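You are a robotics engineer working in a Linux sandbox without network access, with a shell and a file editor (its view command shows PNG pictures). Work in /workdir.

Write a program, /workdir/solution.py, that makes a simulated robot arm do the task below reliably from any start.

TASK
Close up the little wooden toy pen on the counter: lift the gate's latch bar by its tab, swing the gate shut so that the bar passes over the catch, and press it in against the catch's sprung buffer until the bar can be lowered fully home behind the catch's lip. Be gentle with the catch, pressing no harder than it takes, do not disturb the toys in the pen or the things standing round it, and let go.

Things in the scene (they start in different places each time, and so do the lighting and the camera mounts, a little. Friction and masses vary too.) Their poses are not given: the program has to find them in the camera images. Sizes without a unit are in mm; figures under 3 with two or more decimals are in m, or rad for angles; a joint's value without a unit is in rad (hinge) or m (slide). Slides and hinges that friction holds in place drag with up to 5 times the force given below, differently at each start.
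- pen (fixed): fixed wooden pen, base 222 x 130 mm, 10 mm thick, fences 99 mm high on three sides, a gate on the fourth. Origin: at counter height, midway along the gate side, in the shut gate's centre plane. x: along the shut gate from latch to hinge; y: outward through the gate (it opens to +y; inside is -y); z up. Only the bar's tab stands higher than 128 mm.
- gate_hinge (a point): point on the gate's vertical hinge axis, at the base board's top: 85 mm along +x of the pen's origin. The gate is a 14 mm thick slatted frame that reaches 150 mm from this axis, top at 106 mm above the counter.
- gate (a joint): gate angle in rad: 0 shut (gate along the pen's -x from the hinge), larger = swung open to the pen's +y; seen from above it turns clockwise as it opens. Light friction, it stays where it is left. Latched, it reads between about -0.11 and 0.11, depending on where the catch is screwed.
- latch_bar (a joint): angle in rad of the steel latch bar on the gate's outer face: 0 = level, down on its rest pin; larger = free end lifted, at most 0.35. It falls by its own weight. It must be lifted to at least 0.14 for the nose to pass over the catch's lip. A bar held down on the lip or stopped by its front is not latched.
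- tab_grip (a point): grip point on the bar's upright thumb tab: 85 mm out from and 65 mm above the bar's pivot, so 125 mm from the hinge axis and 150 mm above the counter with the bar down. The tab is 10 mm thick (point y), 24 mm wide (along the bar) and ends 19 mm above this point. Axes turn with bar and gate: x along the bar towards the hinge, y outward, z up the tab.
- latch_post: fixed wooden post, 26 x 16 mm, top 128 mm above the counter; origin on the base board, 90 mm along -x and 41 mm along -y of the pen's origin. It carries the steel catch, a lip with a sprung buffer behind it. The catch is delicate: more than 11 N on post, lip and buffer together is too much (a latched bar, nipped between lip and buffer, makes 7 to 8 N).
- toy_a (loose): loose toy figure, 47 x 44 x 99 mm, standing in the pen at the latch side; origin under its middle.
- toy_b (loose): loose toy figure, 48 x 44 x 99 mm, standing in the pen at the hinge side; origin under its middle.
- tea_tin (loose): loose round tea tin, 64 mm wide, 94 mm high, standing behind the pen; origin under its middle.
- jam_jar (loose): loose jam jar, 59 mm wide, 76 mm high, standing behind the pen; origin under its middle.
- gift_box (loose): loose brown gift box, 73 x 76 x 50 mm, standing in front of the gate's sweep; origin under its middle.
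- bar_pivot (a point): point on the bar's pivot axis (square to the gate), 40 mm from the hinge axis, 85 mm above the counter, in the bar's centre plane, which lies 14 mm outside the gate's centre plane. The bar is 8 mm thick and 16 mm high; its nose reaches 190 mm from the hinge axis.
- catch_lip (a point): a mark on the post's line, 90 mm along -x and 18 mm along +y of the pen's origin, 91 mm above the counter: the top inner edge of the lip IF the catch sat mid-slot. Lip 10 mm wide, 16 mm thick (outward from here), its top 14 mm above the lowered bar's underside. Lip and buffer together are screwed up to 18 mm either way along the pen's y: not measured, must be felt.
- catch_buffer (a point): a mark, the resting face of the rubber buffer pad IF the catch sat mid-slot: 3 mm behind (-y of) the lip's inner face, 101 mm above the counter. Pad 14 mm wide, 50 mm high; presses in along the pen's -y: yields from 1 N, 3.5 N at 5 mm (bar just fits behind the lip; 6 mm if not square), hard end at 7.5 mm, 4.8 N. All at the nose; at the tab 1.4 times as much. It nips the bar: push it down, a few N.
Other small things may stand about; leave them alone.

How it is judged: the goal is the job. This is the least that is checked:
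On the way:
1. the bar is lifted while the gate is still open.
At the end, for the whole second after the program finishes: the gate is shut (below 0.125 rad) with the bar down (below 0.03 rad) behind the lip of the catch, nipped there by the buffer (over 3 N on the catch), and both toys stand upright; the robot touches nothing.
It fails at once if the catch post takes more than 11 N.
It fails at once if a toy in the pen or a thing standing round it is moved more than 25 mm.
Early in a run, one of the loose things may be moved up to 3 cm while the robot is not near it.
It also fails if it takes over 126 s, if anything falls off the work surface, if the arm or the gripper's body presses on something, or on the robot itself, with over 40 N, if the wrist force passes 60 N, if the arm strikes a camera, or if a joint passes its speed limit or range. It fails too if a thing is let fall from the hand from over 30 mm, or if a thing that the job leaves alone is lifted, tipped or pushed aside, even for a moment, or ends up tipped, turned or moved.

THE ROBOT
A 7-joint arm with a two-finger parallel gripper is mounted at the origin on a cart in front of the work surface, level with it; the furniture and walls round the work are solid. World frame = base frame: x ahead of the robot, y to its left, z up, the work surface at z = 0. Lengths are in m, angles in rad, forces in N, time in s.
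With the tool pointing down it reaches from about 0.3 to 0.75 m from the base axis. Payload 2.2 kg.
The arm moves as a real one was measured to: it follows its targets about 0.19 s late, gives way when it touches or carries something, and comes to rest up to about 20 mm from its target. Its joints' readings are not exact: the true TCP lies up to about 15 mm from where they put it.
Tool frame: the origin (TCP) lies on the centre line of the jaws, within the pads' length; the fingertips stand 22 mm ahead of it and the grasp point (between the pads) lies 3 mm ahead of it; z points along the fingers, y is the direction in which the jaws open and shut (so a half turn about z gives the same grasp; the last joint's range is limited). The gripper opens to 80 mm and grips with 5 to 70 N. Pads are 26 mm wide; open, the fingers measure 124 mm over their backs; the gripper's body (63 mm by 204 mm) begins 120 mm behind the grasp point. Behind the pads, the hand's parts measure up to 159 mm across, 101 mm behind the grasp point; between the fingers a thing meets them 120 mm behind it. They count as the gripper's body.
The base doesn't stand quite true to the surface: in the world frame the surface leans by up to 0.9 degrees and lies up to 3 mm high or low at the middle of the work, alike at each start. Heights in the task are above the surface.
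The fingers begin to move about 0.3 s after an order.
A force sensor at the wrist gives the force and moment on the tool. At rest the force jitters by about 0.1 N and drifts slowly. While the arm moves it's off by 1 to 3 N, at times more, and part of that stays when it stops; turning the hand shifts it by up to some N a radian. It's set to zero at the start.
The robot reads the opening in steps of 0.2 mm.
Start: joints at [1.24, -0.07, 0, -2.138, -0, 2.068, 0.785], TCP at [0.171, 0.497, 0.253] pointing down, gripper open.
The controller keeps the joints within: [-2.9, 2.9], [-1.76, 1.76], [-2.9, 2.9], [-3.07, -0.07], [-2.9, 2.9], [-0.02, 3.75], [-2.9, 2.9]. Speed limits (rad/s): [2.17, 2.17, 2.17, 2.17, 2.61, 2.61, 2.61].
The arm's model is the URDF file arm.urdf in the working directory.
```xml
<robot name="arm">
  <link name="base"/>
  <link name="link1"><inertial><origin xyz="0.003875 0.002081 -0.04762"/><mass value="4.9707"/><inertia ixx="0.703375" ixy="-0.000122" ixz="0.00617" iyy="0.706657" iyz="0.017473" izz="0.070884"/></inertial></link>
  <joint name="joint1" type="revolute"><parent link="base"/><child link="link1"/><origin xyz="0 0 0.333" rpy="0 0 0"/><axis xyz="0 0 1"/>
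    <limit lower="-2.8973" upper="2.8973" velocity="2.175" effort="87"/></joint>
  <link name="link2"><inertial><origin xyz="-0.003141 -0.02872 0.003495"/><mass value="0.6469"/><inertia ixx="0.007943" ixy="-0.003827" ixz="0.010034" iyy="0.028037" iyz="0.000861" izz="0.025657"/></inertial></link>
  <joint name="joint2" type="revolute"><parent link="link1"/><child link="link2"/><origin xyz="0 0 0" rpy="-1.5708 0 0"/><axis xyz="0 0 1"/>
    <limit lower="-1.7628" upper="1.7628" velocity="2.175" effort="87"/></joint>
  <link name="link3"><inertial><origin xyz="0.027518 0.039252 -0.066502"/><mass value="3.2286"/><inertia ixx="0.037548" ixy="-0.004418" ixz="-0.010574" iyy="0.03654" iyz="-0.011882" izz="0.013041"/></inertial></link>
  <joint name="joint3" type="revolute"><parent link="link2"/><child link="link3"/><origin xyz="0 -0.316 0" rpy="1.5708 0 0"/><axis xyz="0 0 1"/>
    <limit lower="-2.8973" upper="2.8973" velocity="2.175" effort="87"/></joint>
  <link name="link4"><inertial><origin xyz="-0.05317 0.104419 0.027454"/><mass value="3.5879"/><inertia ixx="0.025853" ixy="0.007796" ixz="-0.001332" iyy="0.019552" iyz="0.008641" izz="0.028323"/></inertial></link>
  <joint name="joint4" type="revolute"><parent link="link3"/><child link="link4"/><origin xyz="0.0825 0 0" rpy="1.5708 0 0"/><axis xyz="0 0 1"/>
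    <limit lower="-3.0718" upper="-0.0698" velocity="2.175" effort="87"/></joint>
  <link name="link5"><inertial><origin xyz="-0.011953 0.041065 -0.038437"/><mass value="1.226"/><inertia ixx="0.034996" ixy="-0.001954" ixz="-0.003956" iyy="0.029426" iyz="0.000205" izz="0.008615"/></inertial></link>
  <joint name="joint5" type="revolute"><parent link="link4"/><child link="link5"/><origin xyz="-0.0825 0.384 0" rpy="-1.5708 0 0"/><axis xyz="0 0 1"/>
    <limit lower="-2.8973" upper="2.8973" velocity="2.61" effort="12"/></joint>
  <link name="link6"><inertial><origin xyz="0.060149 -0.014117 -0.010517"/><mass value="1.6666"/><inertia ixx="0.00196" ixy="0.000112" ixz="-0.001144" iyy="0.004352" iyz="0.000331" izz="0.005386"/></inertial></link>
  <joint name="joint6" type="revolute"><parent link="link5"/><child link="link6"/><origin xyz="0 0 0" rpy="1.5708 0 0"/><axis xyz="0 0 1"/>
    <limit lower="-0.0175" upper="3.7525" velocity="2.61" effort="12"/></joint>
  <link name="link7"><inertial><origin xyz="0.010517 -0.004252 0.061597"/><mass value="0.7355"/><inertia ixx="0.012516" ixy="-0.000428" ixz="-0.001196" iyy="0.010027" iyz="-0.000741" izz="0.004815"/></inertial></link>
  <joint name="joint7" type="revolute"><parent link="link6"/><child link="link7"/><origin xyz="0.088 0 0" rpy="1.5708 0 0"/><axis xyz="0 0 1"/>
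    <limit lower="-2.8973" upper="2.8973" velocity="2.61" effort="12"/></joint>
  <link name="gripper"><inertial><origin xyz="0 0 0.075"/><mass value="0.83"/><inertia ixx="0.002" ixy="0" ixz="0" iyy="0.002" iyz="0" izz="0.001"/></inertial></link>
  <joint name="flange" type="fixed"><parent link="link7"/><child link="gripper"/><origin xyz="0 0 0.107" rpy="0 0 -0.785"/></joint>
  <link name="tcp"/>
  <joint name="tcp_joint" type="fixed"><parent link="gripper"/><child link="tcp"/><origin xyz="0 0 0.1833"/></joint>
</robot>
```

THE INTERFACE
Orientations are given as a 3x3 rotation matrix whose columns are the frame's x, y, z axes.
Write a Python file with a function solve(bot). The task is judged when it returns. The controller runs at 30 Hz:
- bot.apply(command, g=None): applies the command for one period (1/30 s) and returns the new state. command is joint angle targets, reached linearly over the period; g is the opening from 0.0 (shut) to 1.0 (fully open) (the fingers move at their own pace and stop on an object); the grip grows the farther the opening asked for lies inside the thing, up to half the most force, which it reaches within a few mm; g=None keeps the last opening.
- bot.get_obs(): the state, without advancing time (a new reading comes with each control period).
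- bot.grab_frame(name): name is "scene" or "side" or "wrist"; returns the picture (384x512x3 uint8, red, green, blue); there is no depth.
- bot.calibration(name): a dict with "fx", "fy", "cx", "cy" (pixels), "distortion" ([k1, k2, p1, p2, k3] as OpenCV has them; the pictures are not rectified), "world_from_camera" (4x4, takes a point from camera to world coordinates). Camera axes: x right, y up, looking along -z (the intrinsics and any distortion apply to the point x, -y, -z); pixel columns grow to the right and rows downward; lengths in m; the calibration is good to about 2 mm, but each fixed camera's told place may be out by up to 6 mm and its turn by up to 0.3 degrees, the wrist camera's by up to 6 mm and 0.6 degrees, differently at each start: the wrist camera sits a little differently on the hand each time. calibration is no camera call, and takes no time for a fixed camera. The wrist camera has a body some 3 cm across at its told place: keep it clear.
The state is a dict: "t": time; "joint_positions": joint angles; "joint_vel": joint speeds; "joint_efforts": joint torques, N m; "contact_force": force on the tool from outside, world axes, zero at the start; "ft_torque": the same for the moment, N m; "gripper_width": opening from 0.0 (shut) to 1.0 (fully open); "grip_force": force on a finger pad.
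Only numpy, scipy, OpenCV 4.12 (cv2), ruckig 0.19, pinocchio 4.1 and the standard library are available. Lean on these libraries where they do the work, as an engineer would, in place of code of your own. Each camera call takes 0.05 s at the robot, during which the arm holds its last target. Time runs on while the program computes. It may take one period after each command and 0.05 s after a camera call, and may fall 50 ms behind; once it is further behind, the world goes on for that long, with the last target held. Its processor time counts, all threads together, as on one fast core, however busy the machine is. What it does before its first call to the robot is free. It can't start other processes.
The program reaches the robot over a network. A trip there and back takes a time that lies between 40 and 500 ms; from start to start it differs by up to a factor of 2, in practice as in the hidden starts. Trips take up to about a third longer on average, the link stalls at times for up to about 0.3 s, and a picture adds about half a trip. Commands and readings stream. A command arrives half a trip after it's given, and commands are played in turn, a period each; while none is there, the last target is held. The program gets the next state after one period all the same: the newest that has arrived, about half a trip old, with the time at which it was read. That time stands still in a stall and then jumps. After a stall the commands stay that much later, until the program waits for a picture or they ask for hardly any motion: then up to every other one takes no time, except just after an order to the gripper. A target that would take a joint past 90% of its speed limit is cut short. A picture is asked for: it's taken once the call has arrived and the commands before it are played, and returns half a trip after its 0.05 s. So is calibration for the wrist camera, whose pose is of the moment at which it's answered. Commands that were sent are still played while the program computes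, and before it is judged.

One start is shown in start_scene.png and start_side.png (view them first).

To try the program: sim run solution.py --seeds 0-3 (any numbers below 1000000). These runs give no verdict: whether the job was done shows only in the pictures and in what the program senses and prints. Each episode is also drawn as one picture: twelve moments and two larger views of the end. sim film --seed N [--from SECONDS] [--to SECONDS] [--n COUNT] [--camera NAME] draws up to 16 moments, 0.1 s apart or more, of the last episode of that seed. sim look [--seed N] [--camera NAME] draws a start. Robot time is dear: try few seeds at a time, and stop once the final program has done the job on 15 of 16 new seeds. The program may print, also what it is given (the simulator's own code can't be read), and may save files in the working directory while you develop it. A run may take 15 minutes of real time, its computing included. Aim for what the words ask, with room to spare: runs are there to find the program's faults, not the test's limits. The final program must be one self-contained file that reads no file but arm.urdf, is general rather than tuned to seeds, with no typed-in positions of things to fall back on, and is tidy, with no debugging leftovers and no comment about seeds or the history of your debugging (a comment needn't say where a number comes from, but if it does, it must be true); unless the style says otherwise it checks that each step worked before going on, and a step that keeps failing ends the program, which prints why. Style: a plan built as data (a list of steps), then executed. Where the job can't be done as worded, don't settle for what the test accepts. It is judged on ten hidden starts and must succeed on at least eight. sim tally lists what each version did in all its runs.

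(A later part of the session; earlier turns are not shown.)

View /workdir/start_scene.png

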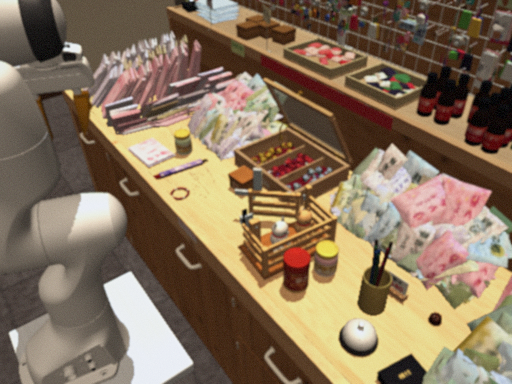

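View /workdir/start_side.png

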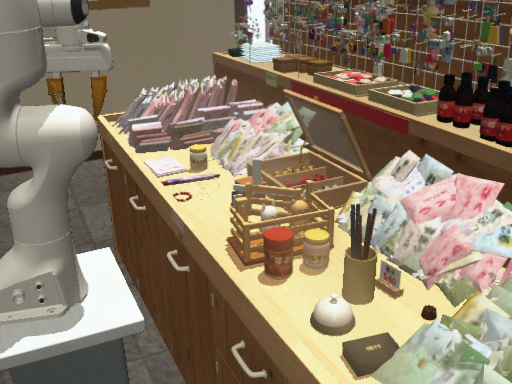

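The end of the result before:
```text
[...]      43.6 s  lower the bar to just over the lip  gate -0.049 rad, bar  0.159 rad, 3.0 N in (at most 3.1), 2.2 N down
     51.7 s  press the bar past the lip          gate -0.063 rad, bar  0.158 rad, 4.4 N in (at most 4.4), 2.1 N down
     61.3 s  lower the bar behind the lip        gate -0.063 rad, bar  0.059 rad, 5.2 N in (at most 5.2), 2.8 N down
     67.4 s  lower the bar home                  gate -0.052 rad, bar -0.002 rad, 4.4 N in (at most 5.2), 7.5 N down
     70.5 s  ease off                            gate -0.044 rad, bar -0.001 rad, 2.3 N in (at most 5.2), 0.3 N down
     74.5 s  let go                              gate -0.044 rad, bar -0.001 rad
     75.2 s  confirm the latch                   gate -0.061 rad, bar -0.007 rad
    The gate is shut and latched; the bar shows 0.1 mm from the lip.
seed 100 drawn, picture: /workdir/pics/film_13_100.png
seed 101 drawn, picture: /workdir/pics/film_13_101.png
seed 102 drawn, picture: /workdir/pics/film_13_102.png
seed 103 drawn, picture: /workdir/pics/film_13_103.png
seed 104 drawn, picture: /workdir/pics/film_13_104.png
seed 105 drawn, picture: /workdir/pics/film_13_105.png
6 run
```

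```bash
cd /workdir; sim run solution.py --seeds 106-115 > dev/o2.txt; grep -E "^seed .*:|peaks|again|Stopped|no pen|ease off|bar home|confirm|latched|Error|Trace" dev/o2.txt
python - <<'E'
import cv2,glob,numpy as np
fs=[sorted(glob.glob(f'/workdir/pics/film_*_{s}.png'))[-1] for s in range(100,116)]
ims=[cv2.imread(f) for f in fs]
w=[cv2.resize(i[725:1025,40:440],None,fx=1.1,fy=1.1) for i in ims]
cv2.imwrite('/workdir/dev/v.png',np.vstack([np.hstack(w[k:k+4]) for k in range(0,16,4)]))
w=[np.hstack([cv2.resize(i[80:180,110:220],None,fx=2,fy=2,interpolation=cv2.INTER_CUBIC),cv2.resize(i[530:630,1010:1120],None,fx=2,fy=2,interpolation=cv2.INTER_CUBIC)]) for i in ims]
cv2.imwrite('/workdir/dev/v2.png',np.vstack([np.hstack(w[k:k+4]) for k in range(0,16,4)]))
E
sim tally
```

View /workdir/dev/v.png

View /workdir/dev/v2.png

```text
seed 106: ran (75.83 s, 0.77 s of it while the program computed)
  peaks (forces smoothed over 0.04 s; joint_speed as a share of its limit): {'wrist_N': 8.59, 'joint_speed': 0.48}
     65.5 s  lower the bar home                  gate -0.090 rad, bar -0.007 rad, 2.9 N in (at most 5.6), 7.6 N down
     69.8 s  ease off                            gate -0.091 rad, bar -0.004 rad, 2.4 N in (at most 5.6), 1.6 N down
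     74.2 s  confirm the latch                   gate -0.108 rad, bar -0.011 rad
    The gate is shut and latched; the bar shows 0.3 mm from the lip.
seed 107: ran (75.49 s, 0.75 s of it while the program computed)
  peaks (forces smoothed over 0.04 s; joint_speed as a share of its limit): {'wrist_N': 8.46, 'joint_speed': 0.47}
     66.0 s  lower the bar home                  gate  0.082 rad, bar -0.011 rad, 3.8 N in (at most 5.4), 6.3 N down
     69.3 s  ease off                            gate  0.089 rad, bar -0.009 rad, 2.4 N in (at most 5.4), 1.3 N down
     73.9 s  confirm the latch                   gate  0.074 rad, bar -0.008 rad
    The gate is shut and latched; the bar shows 0.1 mm from the lip.
seed 108: ran (77.69 s, 0.78 s of it while the program computed)
  peaks (forces smoothed over 0.04 s; joint_speed as a share of its limit): {'wrist_N': 9.55, 'joint_speed': 0.43}
     67.4 s  lower the bar home                  gate  0.058 rad, bar -0.006 rad, 4.1 N in (at most 5.3), 8.6 N down
     71.3 s  ease off                            gate  0.063 rad, bar -0.004 rad, 2.3 N in (at most 5.3), 2.1 N down
     76.0 s  confirm the latch                   gate  0.049 rad, bar -0.015 rad
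    The gate is shut and latched; the bar shows 0.3 mm from the lip.
seed 109: ran (77.53 s, 0.77 s of it while the program computed)
  peaks (forces smoothed over 0.04 s; joint_speed as a share of its limit): {'wrist_N': 7.59, 'joint_speed': 0.39}
     68.6 s  lower the bar home                  gate -0.085 rad, bar  0.014 rad, 4.0 N in (at most 5.6), 7.1 N down
     71.4 s  ease off                            gate -0.082 rad, bar  0.016 rad, 1.2 N in (at most 5.6), 0.9 N down
     75.9 s  confirm the latch                   gate -0.095 rad, bar -0.008 rad
    The gate is shut and latched; the bar shows 0.1 mm from the lip.
seed 110: ran (72.2 s, 0.73 s of it while the program computed)
  peaks (forces smoothed over 0.04 s; joint_speed as a share of its limit): {'wrist_N': 9.53, 'joint_speed': 0.47}
     63.7 s  lower the bar home                  gate  0.029 rad, bar -0.005 rad, 3.9 N in (at most 4.9), 7.8 N down
     66.2 s  ease off                            gate  0.035 rad, bar -0.004 rad, 2.6 N in (at most 4.9), 1.0 N down
     70.6 s  confirm the latch                   gate  0.022 rad, bar -0.009 rad
    The gate is shut and latched; the bar shows 0.1 mm from the lip.
seed 111: ran (73.84 s, 0.73 s of it while the program computed)
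  peaks (forces smoothed over 0.04 s; joint_speed as a share of its limit): {'wrist_N': 8.88, 'joint_speed': 0.47}
     63.7 s  lower the bar home                  gate  0.088 rad, bar -0.010 rad, 3.6 N in (at most 5.2), 8.3 N down
     67.0 s  ease off                            gate  0.089 rad, bar -0.008 rad, 2.6 N in (at most 5.2), 1.9 N down
     72.1 s  confirm the latch                   gate  0.080 rad, bar -0.011 rad
    The gate is shut and latched; the bar shows 0.0 mm from the lip.
seed 112: ran (76.45 s, 0.7 s of it while the program computed)
  peaks (forces smoothed over 0.04 s; joint_speed as a share of its limit): {'wrist_N': 9.8, 'joint_speed': 0.44}
     67.6 s  lower the bar home                  gate -0.088 rad, bar  0.006 rad, 4.5 N in (at most 5.8), 7.0 N down
     70.3 s  ease off                            gate -0.085 rad, bar  0.007 rad, 1.9 N in (at most 5.8), 0.4 N down
     74.8 s  confirm the latch                   gate -0.101 rad, bar -0.004 rad
    The gate is shut and latched; the bar shows 0.2 mm from the lip.
seed 113: ran (69.0 s, 0.77 s of it while the program computed)
  peaks (forces smoothed over 0.04 s; joint_speed as a share of its limit): {'wrist_N': 9.83, 'joint_speed': 0.48}
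     59.6 s  lower the bar home                  gate -0.082 rad, bar -0.000 rad, 4.0 N in (at most 5.2), 6.8 N down
     63.3 s  ease off                            gate -0.076 rad, bar  0.001 rad, 2.7 N in (at most 5.2), 0.8 N down
     67.4 s  confirm the latch                   gate -0.091 rad, bar -0.008 rad
    The gate is shut and latched; the bar shows 0.0 mm from the lip.
seed 114: ran (74.15 s, 1.02 s of it while the program computed)
  peaks (forces smoothed over 0.04 s; joint_speed as a share of its limit): {'wrist_N': 10.08, 'joint_speed': 0.47}
    no pen seen from (0.63, 0, 0.36): the pen does not match the picture
     63.6 s  lower the bar home                  gate -0.044 rad, bar -0.008 rad, 4.1 N in (at most 5.1), 7.1 N down
     67.9 s  ease off                            gate -0.035 rad, bar -0.007 rad, 2.7 N in (at most 5.1), 2.1 N down
     72.5 s  confirm the latch                   gate -0.050 rad, bar -0.008 rad
    The gate is shut and latched; the bar shows 0.0 mm from the lip.
seed 115: ran (76.07 s, 0.77 s of it while the program computed)
  peaks (forces smoothed over 0.04 s; joint_speed as a share of its limit): {'wrist_N': 10.43, 'joint_speed': 0.45}
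     67.6 s  lower the bar home                  gate -0.094 rad, bar  0.003 rad, 3.9 N in (at most 5.8), 8.0 N down
     70.4 s  ease off                            gate -0.089 rad, bar  0.004 rad, 2.6 N in (at most 5.8), 1.3 N down
     74.5 s  confirm the latch                   gate -0.104 rad, bar -0.006 rad
    The gate is shut and latched; the bar shows 0.2 mm from the lip.
seed 106 drawn, picture: /workdir/pics/film_23_106.png
seed 107 drawn, picture: /workdir/pics/film_23_107.png
seed 108 drawn, picture: /workdir/pics/film_23_108.png
seed 109 drawn, picture: /workdir/pics/film_23_109.png
seed 110 drawn, picture: /workdir/pics/film_23_110.png
seed 111 drawn, picture: /workdir/pics/film_23_111.png
seed 112 drawn, picture: /workdir/pics/film_23_112.png
seed 113 drawn, picture: /workdir/pics/film_23_113.png
seed 114 drawn, picture: /workdir/pics/film_23_114.png
seed 115 drawn, picture: /workdir/pics/film_23_115.png
version 1, dev/p0.py: 1 runs, on seeds 0; peak wrist force 0 N, highest fall 0 mm, largest shift of a thing to be left alone 0 mm
version 2, dev/p1.py: 1 runs, on seeds 0; peak wrist force 1 N, highest fall 0 mm, largest shift of a thing to be left alone 0 mm
version 3, dev/rec.py: 1 runs, on seeds 1; peak wrist force 16 N, highest fall 0 mm, largest shift of a thing to be left alone 0 mm
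version 4, dev/rec.py: 3 runs, on seeds 0,2-3; peak wrist force 11 N, highest fall 0 mm, largest shift of a thing to be left alone 0 mm
version 5, dev/under.py: 1 runs, on seeds 4; peak wrist force 9 N, highest fall 0 mm, largest shift of a thing to be left alone 0 mm
version 6, solution.py as it stands: 16 runs, on seeds 100-115; peak wrist force 10 N, highest fall 0 mm, largest shift of a thing to be left alone 0 mm
```

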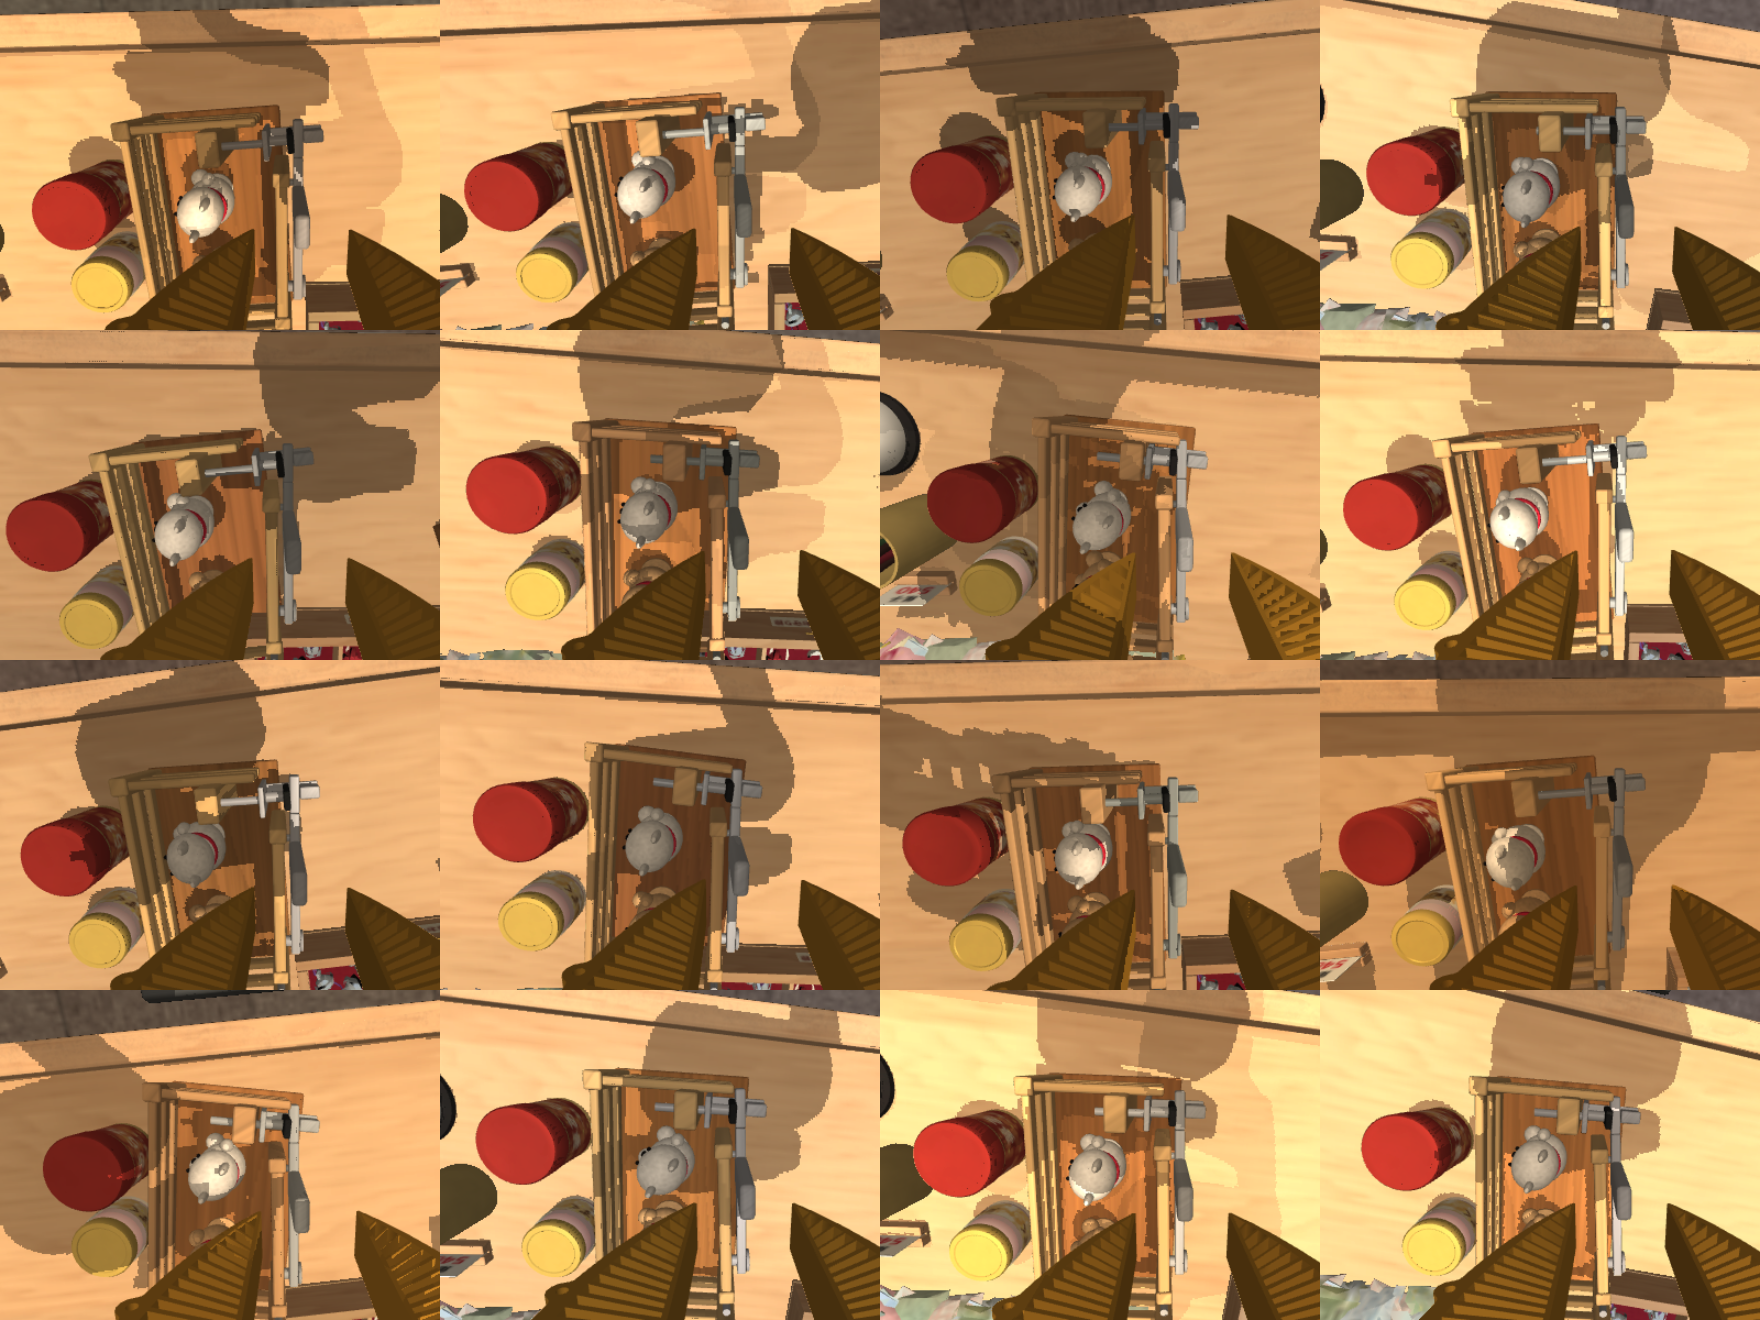

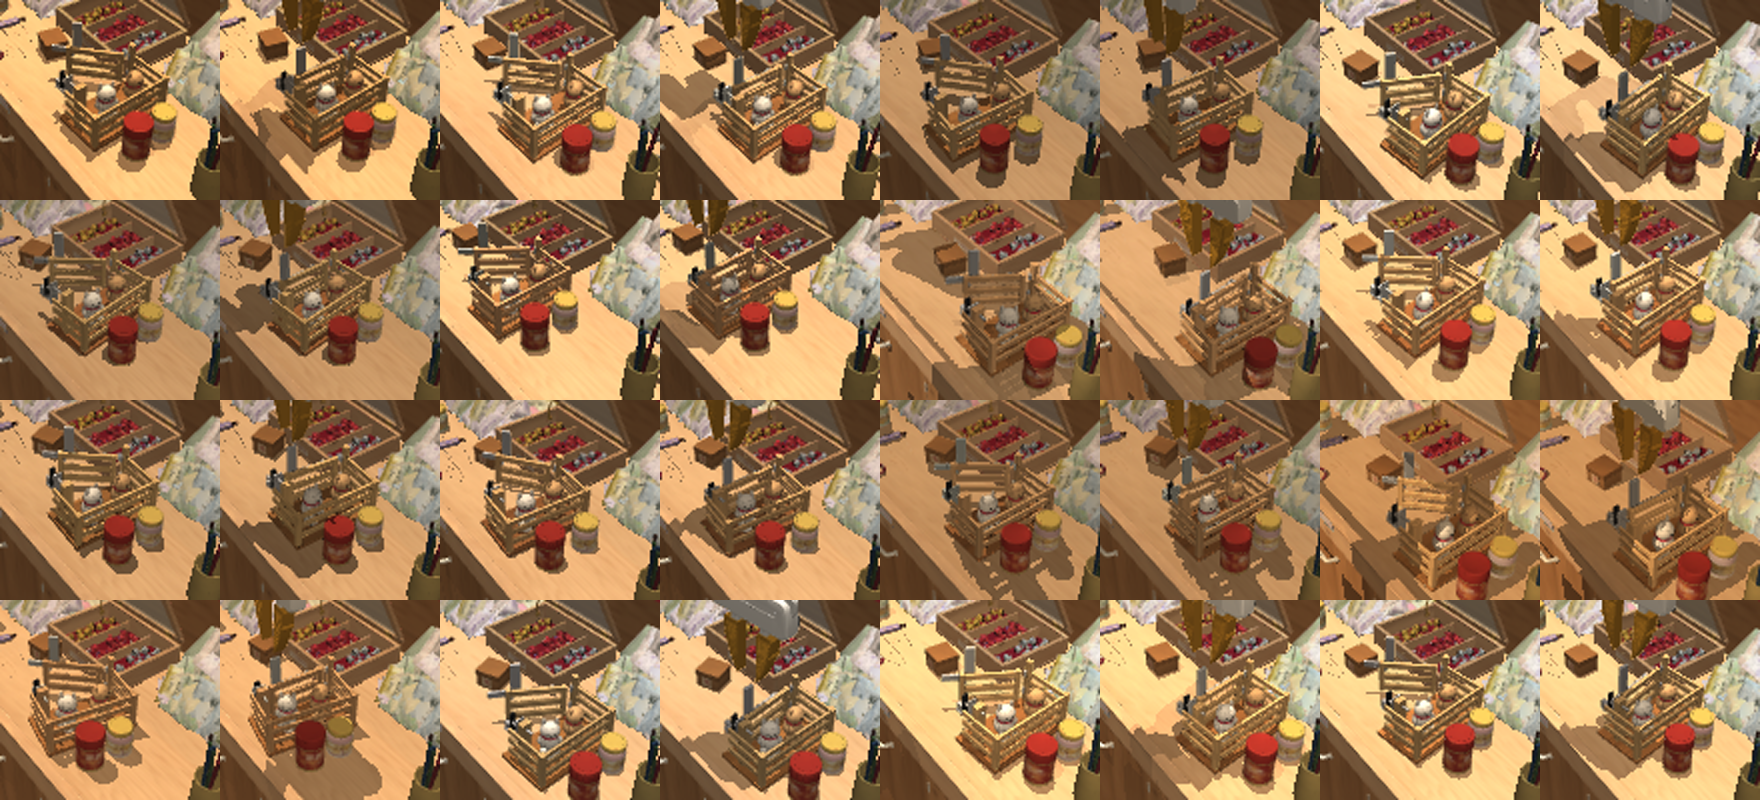

